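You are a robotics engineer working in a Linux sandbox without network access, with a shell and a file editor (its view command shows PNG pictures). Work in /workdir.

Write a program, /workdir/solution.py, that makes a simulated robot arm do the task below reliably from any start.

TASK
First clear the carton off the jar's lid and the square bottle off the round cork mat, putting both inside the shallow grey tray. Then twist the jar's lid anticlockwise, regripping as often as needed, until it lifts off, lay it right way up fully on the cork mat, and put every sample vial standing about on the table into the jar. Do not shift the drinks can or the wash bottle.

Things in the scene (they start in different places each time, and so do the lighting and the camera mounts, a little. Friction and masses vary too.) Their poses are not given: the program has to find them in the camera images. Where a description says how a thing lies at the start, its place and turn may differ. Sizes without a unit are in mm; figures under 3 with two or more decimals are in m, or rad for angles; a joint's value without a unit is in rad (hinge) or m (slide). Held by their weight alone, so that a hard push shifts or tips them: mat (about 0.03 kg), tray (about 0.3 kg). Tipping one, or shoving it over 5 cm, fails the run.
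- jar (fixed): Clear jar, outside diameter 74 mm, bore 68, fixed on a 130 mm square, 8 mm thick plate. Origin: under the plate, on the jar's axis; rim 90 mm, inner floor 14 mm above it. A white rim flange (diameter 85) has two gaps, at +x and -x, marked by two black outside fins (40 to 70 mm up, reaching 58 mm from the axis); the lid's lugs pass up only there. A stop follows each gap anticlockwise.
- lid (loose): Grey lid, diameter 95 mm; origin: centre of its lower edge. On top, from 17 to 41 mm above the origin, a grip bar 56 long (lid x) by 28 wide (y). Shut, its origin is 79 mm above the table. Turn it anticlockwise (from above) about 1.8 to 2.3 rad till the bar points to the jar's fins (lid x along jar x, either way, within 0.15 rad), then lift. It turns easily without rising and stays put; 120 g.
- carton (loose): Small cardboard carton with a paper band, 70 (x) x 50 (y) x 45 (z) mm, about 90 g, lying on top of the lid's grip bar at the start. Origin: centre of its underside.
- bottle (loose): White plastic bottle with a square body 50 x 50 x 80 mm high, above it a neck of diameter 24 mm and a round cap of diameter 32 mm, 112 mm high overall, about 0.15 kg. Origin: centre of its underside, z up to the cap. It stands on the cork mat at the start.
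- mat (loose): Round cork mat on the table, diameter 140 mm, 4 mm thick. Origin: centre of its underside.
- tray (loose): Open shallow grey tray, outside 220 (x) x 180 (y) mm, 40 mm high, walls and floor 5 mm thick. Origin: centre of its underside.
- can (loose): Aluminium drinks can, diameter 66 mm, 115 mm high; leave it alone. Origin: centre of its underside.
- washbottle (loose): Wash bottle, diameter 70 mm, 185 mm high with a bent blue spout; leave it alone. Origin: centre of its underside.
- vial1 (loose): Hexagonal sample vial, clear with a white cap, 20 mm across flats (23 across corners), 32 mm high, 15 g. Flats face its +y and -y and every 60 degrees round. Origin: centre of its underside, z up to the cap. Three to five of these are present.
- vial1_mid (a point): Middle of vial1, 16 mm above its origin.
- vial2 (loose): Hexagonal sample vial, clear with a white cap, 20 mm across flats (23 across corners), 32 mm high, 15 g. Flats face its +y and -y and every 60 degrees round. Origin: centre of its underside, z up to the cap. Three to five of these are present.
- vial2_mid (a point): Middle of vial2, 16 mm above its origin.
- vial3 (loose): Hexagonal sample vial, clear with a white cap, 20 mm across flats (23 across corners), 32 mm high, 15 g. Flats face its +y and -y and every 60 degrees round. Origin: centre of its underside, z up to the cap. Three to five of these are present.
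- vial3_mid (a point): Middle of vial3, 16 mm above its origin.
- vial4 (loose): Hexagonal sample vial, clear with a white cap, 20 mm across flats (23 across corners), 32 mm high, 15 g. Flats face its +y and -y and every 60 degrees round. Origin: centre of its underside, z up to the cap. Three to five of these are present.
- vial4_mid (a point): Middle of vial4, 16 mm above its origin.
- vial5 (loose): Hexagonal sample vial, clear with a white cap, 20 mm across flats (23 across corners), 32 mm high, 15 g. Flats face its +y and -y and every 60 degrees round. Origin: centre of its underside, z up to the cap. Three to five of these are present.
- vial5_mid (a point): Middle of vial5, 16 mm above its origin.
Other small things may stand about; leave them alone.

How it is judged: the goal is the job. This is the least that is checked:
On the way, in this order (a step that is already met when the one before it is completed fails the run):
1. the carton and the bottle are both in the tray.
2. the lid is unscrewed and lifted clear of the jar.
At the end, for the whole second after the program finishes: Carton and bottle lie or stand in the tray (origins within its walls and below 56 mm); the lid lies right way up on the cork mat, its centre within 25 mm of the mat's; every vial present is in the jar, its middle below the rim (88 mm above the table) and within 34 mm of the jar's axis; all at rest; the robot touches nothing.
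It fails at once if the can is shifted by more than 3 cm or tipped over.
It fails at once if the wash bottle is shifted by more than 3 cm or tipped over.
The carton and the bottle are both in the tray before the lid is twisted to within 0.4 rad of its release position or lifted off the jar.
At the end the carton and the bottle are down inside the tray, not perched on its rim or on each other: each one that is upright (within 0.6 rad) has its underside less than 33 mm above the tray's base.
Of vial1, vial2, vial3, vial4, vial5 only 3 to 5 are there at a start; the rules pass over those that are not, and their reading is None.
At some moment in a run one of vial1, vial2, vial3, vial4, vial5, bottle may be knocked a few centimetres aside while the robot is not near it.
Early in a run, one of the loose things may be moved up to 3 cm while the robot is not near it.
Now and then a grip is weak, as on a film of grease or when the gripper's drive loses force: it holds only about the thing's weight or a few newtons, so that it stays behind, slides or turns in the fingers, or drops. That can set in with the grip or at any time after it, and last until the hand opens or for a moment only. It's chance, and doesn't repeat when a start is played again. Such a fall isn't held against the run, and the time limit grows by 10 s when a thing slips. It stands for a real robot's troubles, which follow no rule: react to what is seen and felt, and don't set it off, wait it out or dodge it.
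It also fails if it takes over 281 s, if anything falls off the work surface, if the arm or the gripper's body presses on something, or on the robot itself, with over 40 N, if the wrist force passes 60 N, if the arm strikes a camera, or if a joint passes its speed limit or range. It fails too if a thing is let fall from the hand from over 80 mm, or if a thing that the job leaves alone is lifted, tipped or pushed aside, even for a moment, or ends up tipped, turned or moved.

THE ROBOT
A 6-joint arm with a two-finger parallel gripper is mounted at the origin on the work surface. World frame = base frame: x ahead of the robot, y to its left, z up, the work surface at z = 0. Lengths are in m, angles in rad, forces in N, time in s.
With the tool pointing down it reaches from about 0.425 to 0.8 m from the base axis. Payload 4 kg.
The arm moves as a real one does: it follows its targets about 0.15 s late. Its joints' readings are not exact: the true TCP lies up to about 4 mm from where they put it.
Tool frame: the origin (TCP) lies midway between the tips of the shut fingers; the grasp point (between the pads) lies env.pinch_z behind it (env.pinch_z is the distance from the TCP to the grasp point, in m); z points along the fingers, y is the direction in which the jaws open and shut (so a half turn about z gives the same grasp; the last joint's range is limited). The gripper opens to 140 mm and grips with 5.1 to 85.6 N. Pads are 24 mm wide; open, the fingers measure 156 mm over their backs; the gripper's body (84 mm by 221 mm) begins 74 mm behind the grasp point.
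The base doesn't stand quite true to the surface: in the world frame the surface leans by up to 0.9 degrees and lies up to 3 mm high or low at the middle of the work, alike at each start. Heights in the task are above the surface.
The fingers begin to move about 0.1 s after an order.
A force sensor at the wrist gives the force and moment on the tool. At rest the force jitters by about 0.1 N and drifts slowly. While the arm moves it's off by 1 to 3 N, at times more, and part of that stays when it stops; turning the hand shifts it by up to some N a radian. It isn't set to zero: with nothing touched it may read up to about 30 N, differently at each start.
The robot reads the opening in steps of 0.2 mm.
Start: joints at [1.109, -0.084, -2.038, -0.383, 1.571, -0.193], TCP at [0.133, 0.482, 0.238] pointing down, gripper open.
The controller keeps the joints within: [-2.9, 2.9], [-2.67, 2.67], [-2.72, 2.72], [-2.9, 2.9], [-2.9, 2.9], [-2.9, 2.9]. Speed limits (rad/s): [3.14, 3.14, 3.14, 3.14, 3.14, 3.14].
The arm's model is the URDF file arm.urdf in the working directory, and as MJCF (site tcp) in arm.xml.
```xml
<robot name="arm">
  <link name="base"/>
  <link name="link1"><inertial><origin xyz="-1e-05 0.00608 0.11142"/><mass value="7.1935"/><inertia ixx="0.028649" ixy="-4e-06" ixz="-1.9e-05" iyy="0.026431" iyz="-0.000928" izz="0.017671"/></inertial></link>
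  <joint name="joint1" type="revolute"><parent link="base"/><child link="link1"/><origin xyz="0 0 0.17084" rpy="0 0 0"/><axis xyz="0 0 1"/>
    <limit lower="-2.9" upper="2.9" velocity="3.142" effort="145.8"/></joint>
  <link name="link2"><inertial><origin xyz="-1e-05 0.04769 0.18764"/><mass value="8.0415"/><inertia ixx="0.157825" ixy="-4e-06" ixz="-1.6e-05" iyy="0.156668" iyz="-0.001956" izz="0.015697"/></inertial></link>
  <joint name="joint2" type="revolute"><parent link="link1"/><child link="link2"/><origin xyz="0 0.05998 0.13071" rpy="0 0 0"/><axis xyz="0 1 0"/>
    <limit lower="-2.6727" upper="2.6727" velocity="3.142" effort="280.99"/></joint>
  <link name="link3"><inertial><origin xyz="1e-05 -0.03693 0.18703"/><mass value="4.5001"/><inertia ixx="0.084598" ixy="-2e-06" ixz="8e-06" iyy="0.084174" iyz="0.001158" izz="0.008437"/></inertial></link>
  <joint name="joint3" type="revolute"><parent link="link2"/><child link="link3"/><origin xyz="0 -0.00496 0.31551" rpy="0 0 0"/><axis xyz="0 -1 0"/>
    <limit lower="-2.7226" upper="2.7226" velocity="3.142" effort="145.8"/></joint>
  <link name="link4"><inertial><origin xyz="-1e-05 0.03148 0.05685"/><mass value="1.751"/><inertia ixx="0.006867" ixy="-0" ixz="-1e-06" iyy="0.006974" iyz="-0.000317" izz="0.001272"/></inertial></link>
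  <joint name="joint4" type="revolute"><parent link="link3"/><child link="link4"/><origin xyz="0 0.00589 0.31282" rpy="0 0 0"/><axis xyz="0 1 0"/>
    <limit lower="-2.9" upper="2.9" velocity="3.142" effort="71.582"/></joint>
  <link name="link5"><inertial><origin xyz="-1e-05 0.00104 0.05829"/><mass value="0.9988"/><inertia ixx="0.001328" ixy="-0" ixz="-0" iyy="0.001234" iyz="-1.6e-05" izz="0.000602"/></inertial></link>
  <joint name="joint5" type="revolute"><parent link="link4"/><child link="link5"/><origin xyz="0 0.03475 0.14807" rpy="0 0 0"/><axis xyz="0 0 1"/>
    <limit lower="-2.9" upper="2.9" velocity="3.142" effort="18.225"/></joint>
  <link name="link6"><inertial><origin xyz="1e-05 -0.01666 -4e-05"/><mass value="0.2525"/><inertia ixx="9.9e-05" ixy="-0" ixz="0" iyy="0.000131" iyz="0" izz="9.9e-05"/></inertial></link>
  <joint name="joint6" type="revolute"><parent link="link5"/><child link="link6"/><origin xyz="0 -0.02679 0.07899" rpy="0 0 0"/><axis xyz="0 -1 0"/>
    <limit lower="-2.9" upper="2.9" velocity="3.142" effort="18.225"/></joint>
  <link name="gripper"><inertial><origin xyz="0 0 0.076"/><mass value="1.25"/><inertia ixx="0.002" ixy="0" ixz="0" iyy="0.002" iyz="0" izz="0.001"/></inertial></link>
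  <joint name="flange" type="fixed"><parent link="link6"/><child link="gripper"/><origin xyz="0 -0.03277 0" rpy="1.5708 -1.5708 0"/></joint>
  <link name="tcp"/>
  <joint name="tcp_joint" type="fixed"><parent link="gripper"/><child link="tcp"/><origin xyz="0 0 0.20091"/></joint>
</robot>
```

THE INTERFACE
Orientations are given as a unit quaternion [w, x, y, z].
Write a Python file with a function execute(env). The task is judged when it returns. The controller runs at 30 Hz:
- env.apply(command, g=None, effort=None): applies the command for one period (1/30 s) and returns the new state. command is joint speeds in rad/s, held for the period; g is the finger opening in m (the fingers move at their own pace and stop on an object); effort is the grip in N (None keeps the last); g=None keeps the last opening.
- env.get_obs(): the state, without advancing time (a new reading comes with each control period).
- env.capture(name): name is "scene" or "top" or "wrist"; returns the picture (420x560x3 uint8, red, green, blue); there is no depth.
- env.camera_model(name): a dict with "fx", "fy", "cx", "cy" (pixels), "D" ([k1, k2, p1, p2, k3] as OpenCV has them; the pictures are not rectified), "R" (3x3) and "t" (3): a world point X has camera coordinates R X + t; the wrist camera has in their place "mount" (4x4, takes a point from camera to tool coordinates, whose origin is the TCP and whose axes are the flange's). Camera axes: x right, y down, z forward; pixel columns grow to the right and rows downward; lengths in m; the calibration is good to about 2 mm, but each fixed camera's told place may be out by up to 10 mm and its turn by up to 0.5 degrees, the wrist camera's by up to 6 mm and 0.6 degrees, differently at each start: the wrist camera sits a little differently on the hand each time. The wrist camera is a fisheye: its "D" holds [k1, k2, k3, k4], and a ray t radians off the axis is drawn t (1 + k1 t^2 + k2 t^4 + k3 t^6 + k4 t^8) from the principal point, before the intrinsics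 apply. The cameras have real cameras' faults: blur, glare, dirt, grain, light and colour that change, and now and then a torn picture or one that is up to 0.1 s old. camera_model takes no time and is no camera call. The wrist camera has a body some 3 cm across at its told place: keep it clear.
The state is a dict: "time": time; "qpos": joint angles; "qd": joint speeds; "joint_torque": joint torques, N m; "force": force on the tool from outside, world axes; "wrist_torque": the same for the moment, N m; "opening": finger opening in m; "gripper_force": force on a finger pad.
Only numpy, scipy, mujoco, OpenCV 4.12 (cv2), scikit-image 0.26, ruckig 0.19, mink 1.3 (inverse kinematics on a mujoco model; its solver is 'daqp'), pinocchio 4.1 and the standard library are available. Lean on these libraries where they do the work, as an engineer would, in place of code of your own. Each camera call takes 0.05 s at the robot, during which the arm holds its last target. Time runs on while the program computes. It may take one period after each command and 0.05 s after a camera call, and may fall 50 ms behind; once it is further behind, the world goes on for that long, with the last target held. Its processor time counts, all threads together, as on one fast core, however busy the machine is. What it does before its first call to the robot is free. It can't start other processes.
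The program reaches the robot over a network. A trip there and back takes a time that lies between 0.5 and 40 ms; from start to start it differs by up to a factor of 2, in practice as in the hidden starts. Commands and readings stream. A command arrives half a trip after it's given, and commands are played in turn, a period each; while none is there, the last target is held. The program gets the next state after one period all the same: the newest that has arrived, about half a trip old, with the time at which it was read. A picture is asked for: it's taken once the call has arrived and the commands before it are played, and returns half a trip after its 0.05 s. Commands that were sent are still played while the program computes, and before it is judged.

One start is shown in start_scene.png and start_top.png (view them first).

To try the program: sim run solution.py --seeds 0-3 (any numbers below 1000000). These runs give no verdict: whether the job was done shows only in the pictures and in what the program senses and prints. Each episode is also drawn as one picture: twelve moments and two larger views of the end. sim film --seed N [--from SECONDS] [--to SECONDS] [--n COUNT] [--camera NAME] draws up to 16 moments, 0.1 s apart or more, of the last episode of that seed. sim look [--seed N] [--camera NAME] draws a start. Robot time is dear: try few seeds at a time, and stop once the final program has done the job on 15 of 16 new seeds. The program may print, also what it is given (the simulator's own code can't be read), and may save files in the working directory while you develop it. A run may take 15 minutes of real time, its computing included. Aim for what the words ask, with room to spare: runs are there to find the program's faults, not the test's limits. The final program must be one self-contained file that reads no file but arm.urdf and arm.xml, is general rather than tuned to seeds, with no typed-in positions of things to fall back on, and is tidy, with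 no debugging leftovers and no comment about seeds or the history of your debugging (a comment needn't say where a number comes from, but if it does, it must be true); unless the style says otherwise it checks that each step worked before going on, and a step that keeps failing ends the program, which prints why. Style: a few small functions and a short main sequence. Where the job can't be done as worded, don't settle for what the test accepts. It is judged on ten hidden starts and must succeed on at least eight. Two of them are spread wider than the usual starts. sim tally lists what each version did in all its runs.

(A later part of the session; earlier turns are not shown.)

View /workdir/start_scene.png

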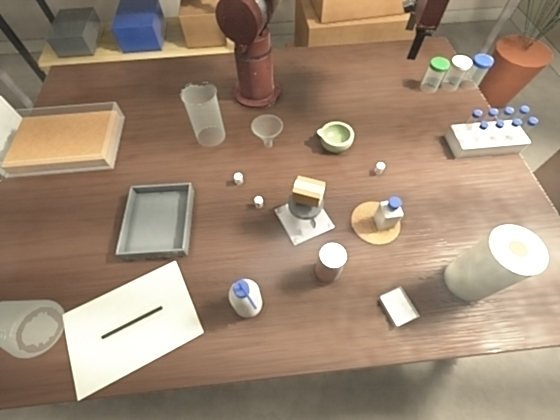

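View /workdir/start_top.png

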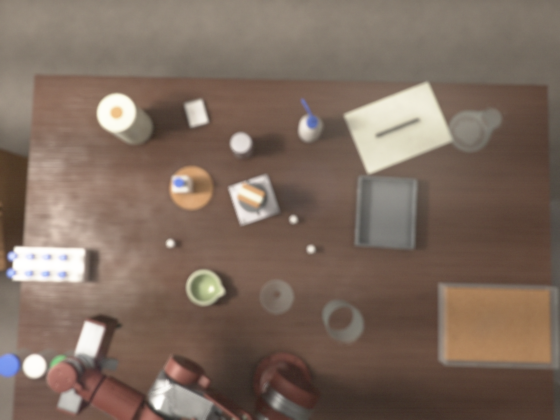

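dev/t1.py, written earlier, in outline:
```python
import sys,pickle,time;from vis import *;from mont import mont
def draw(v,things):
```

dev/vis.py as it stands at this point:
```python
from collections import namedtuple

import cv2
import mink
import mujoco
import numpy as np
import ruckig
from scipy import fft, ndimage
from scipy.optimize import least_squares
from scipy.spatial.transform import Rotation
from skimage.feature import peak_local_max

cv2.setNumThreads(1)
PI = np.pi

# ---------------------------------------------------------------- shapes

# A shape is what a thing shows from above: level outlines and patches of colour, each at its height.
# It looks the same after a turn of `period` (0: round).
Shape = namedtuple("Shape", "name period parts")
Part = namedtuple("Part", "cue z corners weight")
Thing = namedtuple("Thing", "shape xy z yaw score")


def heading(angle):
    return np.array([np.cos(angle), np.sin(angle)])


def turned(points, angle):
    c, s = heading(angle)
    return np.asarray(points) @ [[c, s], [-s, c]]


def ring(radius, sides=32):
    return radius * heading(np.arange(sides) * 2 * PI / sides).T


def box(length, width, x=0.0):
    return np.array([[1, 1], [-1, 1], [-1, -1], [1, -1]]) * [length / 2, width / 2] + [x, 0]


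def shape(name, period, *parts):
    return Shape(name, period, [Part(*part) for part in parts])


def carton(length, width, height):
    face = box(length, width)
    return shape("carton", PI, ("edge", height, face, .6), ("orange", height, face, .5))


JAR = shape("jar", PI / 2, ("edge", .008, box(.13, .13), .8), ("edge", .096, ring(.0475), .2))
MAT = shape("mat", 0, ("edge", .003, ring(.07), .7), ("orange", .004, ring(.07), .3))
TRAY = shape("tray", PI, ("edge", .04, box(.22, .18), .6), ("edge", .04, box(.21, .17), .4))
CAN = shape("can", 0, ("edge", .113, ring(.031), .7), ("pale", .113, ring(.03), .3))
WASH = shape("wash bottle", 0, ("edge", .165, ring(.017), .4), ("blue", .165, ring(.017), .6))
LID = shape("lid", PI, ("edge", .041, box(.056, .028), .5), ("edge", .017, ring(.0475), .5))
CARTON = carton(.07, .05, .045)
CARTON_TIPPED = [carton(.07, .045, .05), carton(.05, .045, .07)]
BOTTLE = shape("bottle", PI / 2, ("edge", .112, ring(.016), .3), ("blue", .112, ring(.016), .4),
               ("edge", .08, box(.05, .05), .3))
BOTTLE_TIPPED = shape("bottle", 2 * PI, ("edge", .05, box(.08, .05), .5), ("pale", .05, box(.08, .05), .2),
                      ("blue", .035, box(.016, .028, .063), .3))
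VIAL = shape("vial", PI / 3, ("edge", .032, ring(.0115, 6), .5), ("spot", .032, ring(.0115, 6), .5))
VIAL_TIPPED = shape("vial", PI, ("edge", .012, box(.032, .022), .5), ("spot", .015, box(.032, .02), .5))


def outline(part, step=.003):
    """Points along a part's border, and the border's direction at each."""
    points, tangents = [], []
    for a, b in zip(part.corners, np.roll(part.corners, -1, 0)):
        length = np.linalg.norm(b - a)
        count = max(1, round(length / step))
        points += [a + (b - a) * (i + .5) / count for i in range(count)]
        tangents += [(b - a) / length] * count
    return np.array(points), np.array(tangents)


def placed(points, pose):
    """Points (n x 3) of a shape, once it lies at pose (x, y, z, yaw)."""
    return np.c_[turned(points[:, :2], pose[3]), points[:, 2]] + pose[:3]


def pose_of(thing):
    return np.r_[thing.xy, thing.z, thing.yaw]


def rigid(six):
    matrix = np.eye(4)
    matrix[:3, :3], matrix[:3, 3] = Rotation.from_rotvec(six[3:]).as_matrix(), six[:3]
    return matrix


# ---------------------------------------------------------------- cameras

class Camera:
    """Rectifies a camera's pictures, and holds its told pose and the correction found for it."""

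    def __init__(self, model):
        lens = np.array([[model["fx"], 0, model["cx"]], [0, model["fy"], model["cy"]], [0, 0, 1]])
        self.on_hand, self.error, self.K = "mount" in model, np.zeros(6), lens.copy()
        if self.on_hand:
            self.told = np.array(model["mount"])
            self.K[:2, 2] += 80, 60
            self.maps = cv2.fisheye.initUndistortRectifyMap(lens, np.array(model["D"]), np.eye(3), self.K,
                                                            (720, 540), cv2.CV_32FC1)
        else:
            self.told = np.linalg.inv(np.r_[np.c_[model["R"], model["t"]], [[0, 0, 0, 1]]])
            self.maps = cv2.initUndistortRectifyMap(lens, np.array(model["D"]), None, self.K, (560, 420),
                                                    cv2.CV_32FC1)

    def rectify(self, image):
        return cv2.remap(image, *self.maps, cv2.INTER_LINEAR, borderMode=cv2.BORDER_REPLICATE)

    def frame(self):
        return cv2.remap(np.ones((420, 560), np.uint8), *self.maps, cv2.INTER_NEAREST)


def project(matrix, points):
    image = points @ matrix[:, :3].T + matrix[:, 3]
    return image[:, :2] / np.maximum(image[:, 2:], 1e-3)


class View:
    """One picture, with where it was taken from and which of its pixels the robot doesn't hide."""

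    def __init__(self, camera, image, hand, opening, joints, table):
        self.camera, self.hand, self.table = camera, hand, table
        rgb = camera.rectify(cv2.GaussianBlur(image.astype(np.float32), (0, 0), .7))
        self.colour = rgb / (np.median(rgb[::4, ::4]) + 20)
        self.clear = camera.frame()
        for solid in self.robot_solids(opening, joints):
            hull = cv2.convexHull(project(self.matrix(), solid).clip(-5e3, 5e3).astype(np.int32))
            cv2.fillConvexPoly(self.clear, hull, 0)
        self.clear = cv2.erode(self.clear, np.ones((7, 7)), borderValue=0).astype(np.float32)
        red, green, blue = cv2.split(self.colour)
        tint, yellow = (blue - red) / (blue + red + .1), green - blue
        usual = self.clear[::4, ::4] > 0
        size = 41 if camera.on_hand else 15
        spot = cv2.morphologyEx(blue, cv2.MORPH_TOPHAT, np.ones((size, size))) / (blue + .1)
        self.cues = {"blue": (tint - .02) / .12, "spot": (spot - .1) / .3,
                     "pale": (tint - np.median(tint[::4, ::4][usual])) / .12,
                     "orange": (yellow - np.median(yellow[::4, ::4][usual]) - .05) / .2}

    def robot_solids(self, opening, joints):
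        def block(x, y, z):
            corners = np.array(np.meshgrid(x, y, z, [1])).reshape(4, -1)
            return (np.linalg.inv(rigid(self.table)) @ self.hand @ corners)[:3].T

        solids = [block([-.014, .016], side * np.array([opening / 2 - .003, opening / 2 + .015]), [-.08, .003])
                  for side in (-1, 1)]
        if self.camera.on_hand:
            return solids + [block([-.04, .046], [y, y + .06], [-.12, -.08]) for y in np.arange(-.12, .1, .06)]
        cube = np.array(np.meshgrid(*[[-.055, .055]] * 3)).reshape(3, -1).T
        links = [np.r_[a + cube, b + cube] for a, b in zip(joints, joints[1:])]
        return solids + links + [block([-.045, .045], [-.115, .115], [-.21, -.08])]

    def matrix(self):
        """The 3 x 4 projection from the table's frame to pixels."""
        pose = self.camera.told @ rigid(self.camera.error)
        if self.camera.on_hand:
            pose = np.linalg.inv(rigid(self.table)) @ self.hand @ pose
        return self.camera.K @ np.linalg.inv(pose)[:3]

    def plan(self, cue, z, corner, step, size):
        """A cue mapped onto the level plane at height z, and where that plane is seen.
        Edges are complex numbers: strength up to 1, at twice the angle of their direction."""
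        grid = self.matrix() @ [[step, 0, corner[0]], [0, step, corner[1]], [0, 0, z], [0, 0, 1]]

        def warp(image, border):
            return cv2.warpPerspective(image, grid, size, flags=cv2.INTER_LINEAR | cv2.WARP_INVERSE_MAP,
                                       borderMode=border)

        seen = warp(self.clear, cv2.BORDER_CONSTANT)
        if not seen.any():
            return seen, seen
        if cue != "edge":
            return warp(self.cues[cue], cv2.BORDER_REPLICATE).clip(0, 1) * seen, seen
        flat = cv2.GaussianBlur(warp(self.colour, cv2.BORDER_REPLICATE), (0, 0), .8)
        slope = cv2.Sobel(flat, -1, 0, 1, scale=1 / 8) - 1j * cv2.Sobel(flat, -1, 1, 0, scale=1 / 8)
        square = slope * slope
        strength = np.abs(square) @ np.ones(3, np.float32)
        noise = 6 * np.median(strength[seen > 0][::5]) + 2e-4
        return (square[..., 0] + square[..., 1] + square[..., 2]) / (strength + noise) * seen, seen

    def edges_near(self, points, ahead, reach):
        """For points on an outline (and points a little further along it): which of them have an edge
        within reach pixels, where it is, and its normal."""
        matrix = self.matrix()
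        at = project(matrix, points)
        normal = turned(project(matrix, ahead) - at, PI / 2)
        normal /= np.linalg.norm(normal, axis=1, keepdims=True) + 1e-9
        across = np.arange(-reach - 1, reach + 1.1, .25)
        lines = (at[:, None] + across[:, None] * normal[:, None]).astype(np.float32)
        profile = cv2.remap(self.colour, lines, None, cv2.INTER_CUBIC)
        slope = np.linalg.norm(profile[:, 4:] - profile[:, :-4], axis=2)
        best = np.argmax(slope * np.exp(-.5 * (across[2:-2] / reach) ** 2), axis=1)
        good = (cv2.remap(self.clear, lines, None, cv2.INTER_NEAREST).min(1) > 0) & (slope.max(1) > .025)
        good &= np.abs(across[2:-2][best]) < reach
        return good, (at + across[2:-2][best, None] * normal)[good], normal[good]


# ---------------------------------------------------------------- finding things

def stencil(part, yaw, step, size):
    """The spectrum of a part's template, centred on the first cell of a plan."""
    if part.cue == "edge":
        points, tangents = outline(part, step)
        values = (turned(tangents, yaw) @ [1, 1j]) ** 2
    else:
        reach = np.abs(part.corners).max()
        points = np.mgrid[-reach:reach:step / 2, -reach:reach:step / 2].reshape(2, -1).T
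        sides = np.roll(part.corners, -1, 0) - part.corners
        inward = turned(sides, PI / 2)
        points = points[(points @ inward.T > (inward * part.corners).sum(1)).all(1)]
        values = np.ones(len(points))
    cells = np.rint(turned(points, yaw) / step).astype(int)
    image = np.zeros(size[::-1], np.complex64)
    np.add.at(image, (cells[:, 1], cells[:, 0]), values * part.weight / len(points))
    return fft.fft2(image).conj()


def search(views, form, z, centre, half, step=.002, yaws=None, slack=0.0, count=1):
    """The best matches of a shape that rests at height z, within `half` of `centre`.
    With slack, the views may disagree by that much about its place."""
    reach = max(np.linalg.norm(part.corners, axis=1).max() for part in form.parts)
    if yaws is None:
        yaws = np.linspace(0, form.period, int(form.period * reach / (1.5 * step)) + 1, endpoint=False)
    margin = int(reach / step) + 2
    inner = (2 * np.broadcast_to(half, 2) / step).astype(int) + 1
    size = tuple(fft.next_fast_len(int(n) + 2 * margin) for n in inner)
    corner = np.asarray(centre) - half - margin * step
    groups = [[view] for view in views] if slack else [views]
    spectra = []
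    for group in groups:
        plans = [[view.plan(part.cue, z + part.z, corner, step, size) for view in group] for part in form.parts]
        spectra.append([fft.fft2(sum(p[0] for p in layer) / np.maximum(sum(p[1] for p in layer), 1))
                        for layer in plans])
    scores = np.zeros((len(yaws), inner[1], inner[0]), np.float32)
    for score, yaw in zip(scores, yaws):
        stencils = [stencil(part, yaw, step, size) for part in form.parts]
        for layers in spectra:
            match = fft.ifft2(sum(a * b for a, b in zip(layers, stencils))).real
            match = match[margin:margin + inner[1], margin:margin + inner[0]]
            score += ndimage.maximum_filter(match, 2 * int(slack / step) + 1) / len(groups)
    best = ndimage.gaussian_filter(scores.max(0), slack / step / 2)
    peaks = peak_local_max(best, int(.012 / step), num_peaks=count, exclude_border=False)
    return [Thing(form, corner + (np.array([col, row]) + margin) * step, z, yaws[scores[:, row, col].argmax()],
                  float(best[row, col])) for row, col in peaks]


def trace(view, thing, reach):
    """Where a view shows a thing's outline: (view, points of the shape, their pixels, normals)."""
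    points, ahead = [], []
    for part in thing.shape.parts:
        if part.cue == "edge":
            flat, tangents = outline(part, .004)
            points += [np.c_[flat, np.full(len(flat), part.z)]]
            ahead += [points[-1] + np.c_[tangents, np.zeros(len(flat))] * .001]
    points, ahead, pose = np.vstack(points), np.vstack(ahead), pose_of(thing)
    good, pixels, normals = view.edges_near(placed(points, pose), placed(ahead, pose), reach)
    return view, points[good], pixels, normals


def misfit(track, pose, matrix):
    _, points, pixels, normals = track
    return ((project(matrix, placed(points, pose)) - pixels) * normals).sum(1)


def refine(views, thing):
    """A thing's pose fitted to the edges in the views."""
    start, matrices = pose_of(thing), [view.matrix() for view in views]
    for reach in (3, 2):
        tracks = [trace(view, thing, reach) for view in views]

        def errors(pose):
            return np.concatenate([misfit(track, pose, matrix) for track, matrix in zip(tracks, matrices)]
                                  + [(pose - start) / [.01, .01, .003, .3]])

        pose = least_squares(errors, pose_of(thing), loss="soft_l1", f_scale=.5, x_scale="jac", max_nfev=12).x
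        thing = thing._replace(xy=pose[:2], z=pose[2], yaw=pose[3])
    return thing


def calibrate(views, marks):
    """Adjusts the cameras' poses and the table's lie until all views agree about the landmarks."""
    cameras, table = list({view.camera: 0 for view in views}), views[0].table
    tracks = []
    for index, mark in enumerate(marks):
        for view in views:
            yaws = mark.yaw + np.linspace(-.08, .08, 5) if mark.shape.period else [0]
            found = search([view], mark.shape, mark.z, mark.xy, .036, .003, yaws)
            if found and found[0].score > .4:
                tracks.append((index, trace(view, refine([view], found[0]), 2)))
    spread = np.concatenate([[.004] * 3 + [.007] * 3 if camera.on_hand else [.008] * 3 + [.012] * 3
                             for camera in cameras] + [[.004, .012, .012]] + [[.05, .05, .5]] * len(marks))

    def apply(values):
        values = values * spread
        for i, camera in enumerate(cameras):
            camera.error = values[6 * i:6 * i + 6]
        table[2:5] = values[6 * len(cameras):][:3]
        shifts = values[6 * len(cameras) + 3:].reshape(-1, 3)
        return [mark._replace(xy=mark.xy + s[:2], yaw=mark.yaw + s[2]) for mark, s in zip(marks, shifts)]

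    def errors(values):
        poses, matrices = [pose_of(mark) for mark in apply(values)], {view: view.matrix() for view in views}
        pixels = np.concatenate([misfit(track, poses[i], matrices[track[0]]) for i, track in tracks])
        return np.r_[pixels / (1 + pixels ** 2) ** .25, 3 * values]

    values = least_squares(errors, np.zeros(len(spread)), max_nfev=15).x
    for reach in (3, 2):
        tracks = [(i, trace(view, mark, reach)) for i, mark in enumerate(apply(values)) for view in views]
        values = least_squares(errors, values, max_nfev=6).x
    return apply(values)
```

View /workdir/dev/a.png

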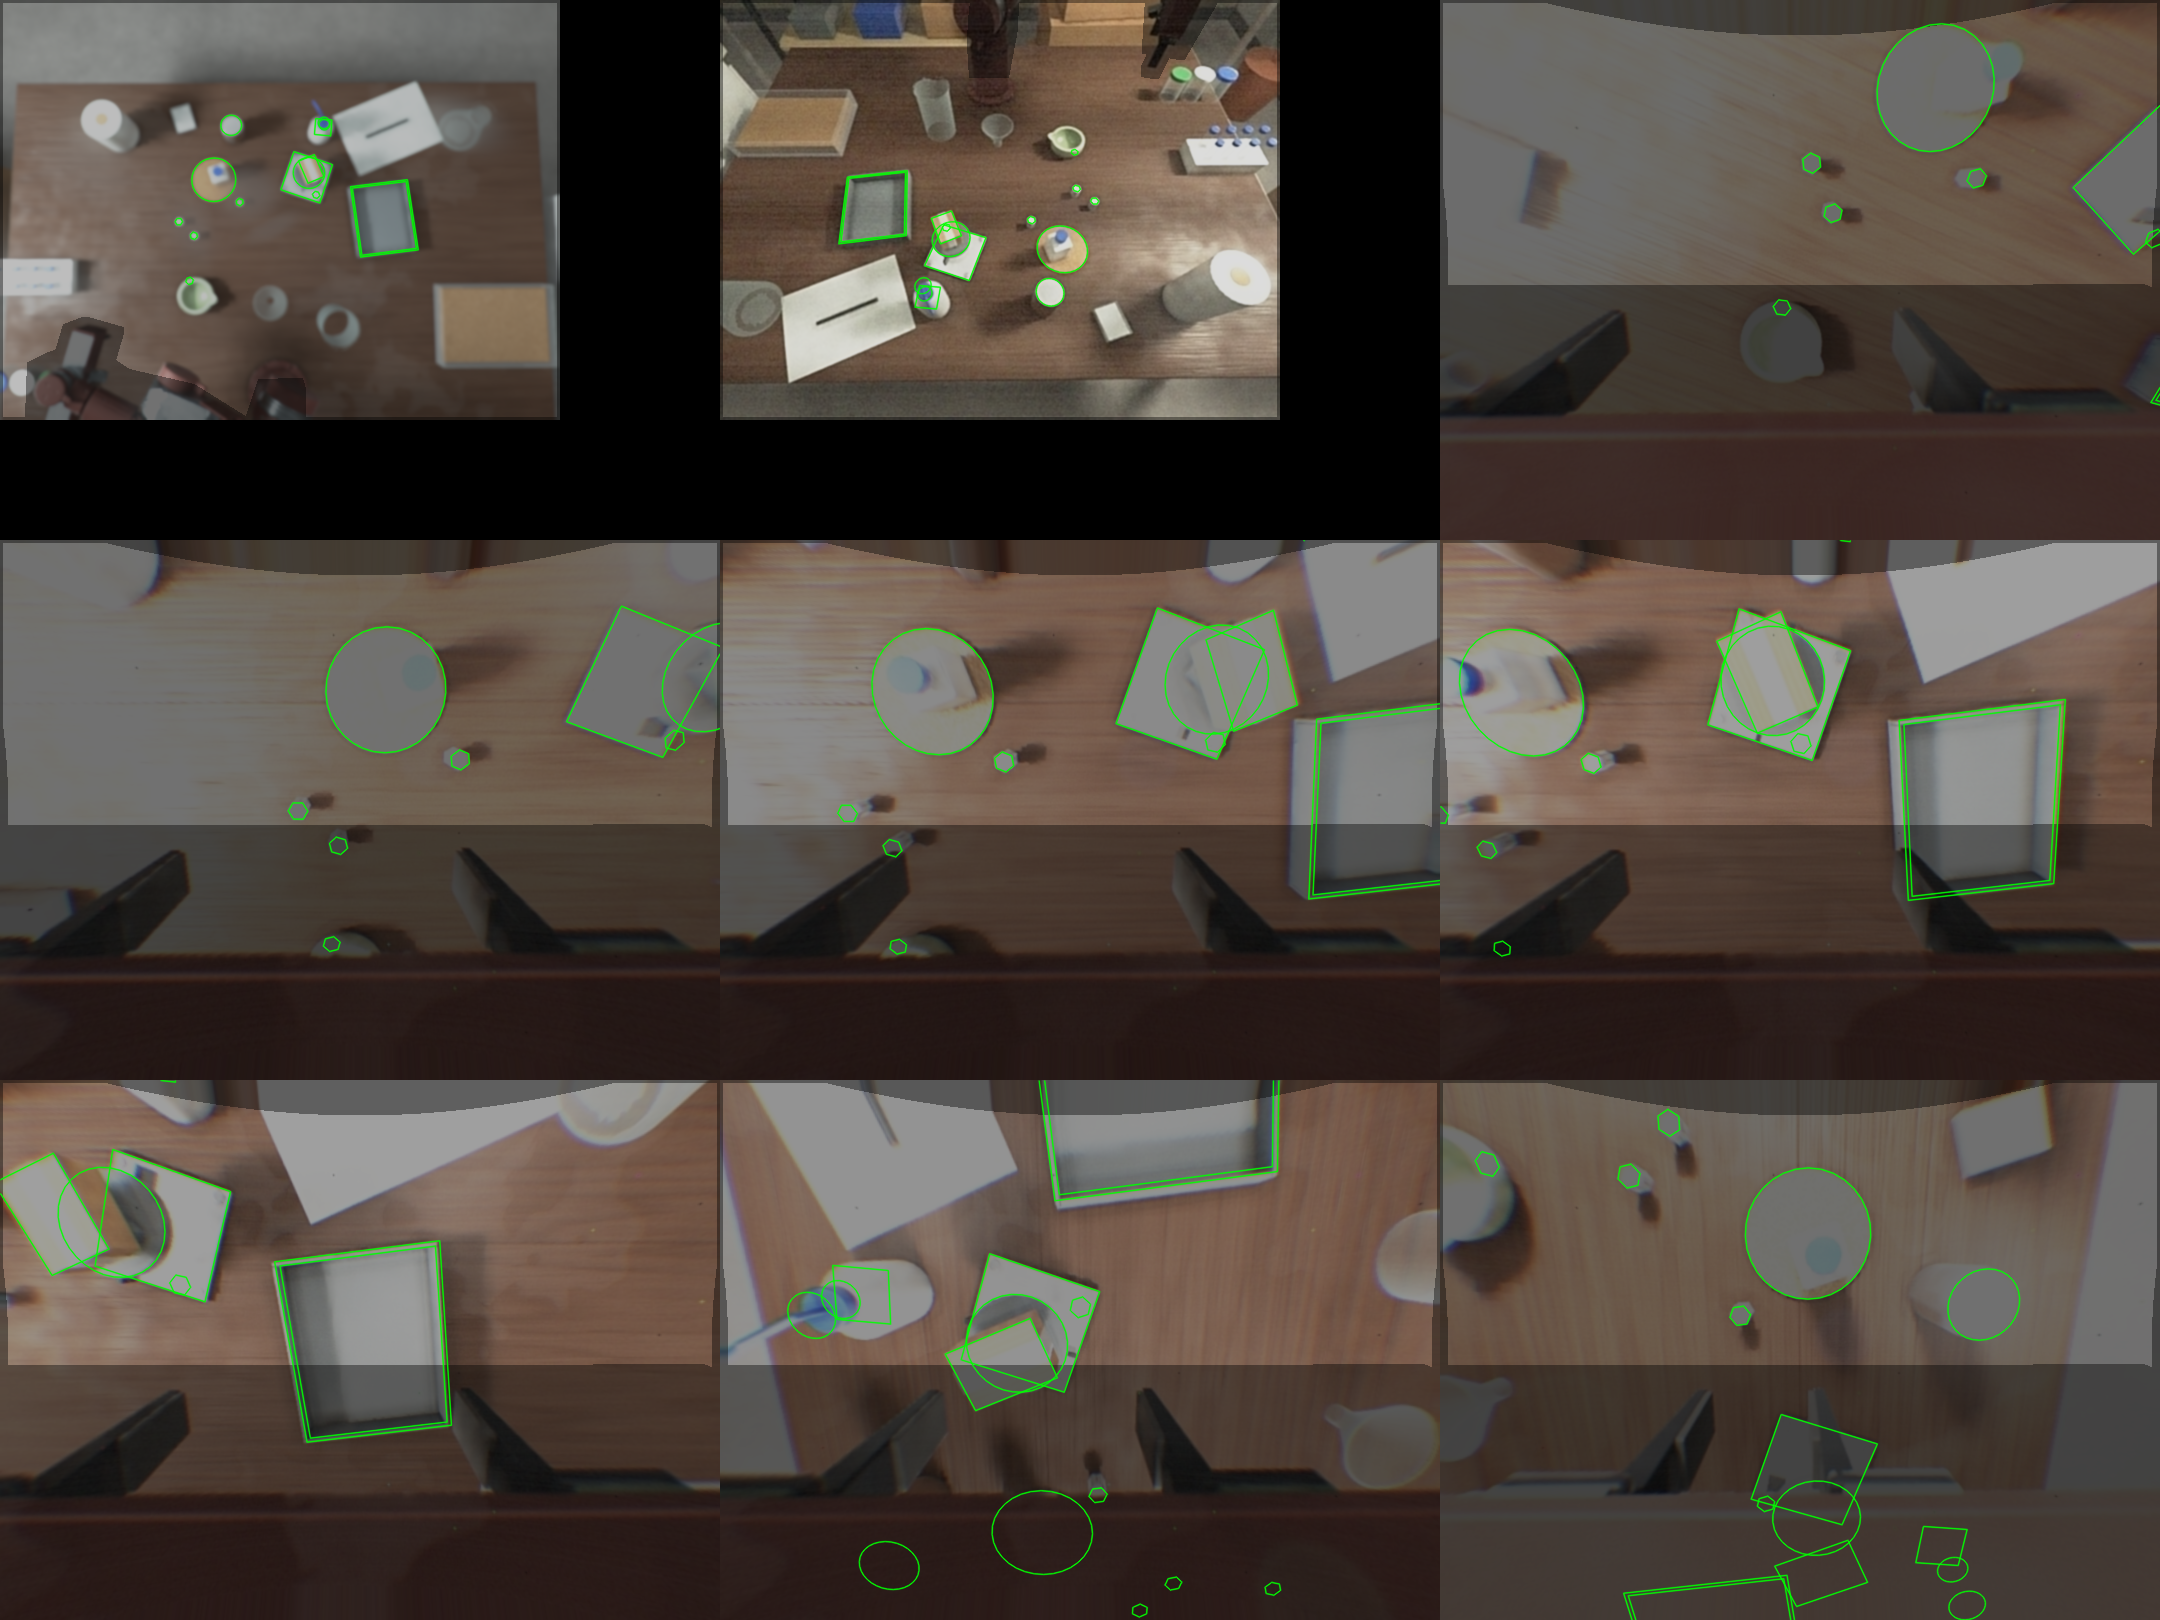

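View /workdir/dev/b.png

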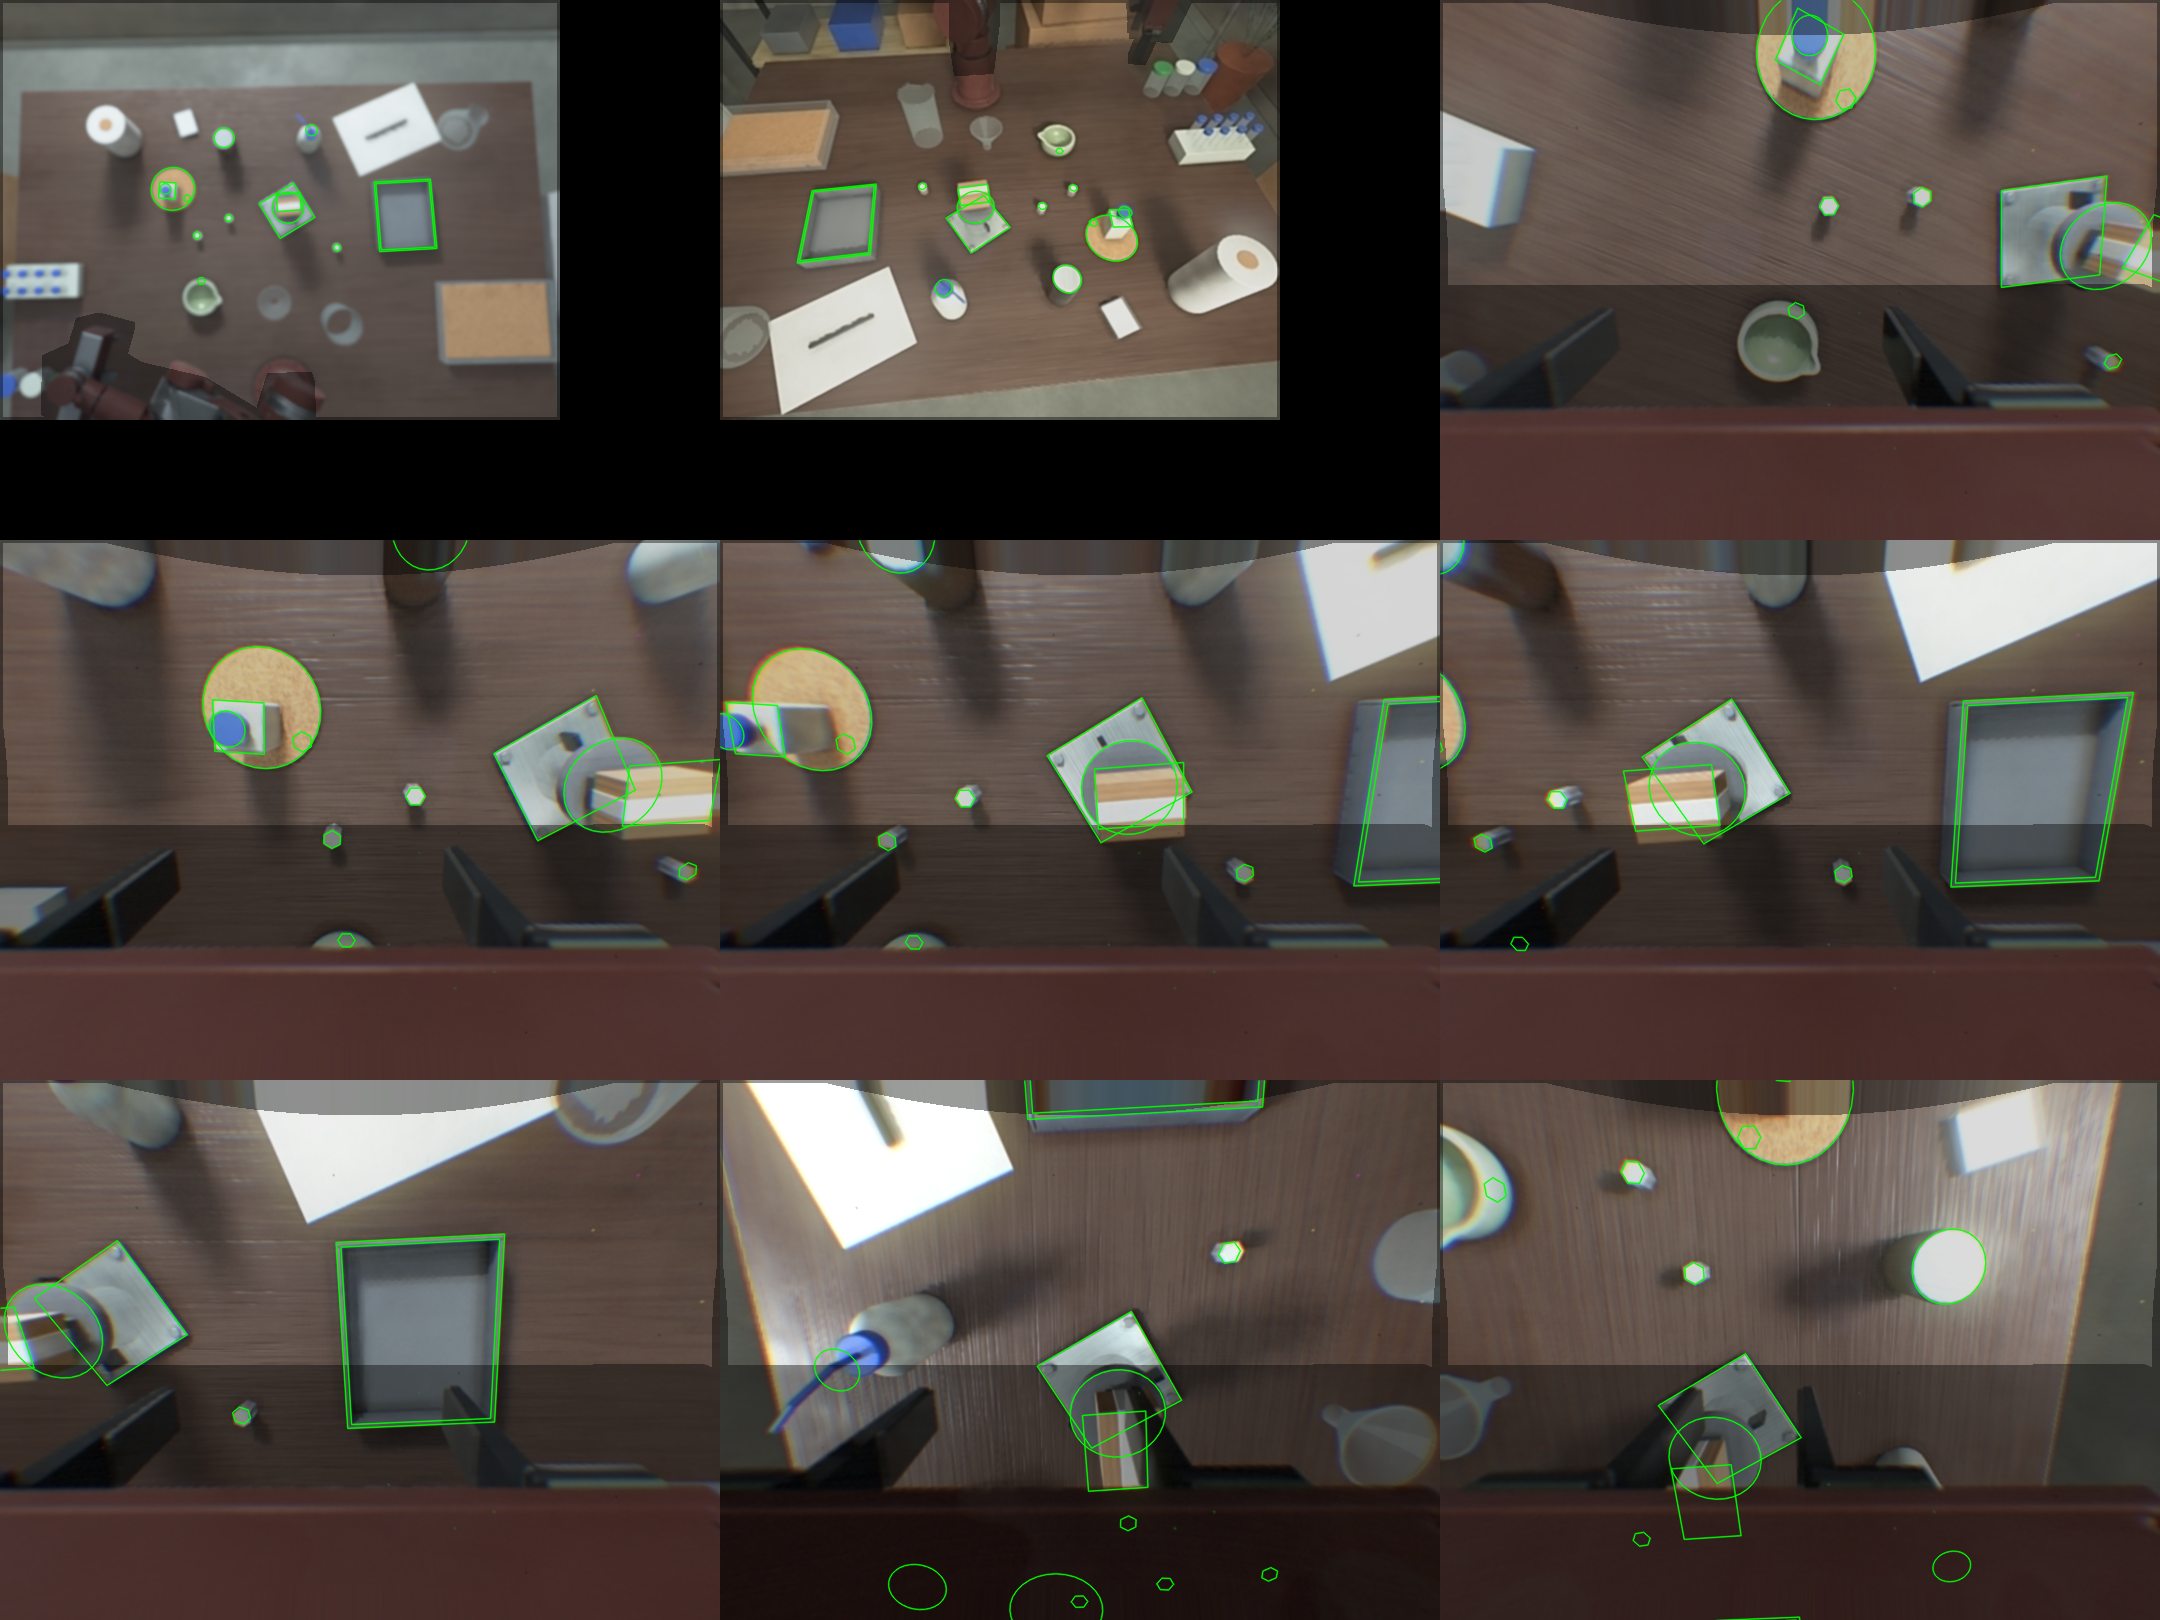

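```bash
cd /workdir; sed -i 's/block(\[-.04, .046\], \[y, y + .06\], \[-.12, -.08\])/block([-.04, .018], [y, y + .06], [-.14, -.08])/' dev/vis.py; cat > dev/t2.py <<'E'
from t1 import *
ims=[]
for k,f in enumerate(sys.argv[1:]):
    d=pickle.load(open(f,'rb'));cams={n:Camera(c) for n,c in d['cams'].items()};table=np.zeros(6);V=[]
    for s in d['shots'][:2]+d['shots'][7::2]:
        dd.qpos=s['obs']['qpos'];mujoco.mj_kinematics(m,dd)
        V.append(View(cams[s['name']],s['img'],s['T'],s['obs']['opening'],dd.xpos[1:].copy(),table))
    C,H=np.array([.62,0]),np.array([.28,.55])
    marks=[search(V[:2],sh,z,C,H,.004,slack=.012)[0] for sh,z in((JAR,0),(MAT,0),(TRAY,0),(CAN,0))]
    marks=calibrate(V,marks);print(table,cams['wrist'].error)
    for nm,c,rs,zs in(('wash',(.79,-.1),(.015,.017,.019),np.arange(.12,.17,.005)),('funnel',(.3,.01),(.04,.045,.05),np.arange(.04,.15,.01)),('beaker',(.25,-.17),(.04,.045,.05),np.arange(.1,.24,.01))):
        r=[(search(V,shape(nm,0,('edge',0,ring(r),1)),z,c,.06)[0],r) for r in rs for z in zs];b=max(r,key=lambda t:t[0].score);print(show(b[0]),b[1])
    for v in V[4:8]:
        g=v.matrix()@[[.0005,0,marks[0].xy[0]-.07],[0,.0005,marks[0].xy[1]-.07],[0,0,.165],[0,0,1]]
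        ims.append(np.clip(cv2.warpPerspective(v.colour,g,(280,280),flags=cv2.WARP_INVERSE_MAP|1)[...,::-1]*110,0,255).astype(np.uint8))
    w=search(V,shape('w',0,('blue',.14,ring(.017),1)),0,(.79,-.1),.07)[0]
    for z in np.arange(.14,.215,.01):
        t=search(V,shape('sp',2*PI,('blue',0,box(.04,.005,.045),1)),z,w.xy,.015)[0];print('   spout',z.round(3),round(t.score,2),end='')
    print()
mont(ims,4,'dev/a.png')
E
python dev/t2.py dev/data/s_{e0636,cf029,65790}.pkl
```

View /workdir/dev/a.png

```text
[ 0.      0.     -0.0002 -0.002  -0.0072  0.    ] [-0.002  -0.0019 -0.0015  0.0018  0.004   0.0107]
wash [ 0.806 -0.14 ] z0.1400 yaw0.00 s0.55 0.017
funnel [0.276 0.024] z0.0900 yaw0.00 s0.80 0.05
beaker [ 0.21  -0.174] z0.1800 yaw0.00 s0.64 0.05
   spout 0.14 0.8   spout 0.15 0.74   spout 0.16 0.73   spout 0.17 0.73   spout 0.18 0.78   spout 0.19 0.81   spout 0.2 0.85   spout 0.21 0.89
[ 0.      0.     -0.0017 -0.0101 -0.0097  0.    ] [ 0.0042 -0.0029 -0.0029 -0.0023 -0.0012  0.0103]
wash [ 0.782 -0.1  ] z0.1350 yaw0.00 s0.61 0.017
funnel [0.278 0.022] z0.0900 yaw0.00 s0.85 0.05
beaker [ 0.212 -0.174] z0.1800 yaw0.00 s0.72 0.05
   spout 0.14 0.79   spout 0.15 0.8   spout 0.16 0.82   spout 0.17 0.85   spout 0.18 0.88   spout 0.19 0.9   spout 0.2 0.86   spout 0.21 0.72
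[ 0.      0.     -0.0029 -0.0055 -0.0118  0.    ] [ 0.0002 -0.0027 -0.0041  0.0002 -0.0069  0.0007]
wash [ 0.806 -0.056] z0.1400 yaw0.00 s0.60 0.017
funnel [0.276 0.024] z0.0900 yaw0.00 s0.76 0.05
beaker [ 0.24  -0.114] z0.1400 yaw0.00 s0.12 0.05
   spout 0.14 0.7   spout 0.15 0.7   spout 0.16 0.71   spout 0.17 0.71   spout 0.18 0.74   spout 0.19 0.65   spout 0.2 0.5   spout 0.21 0.48
```

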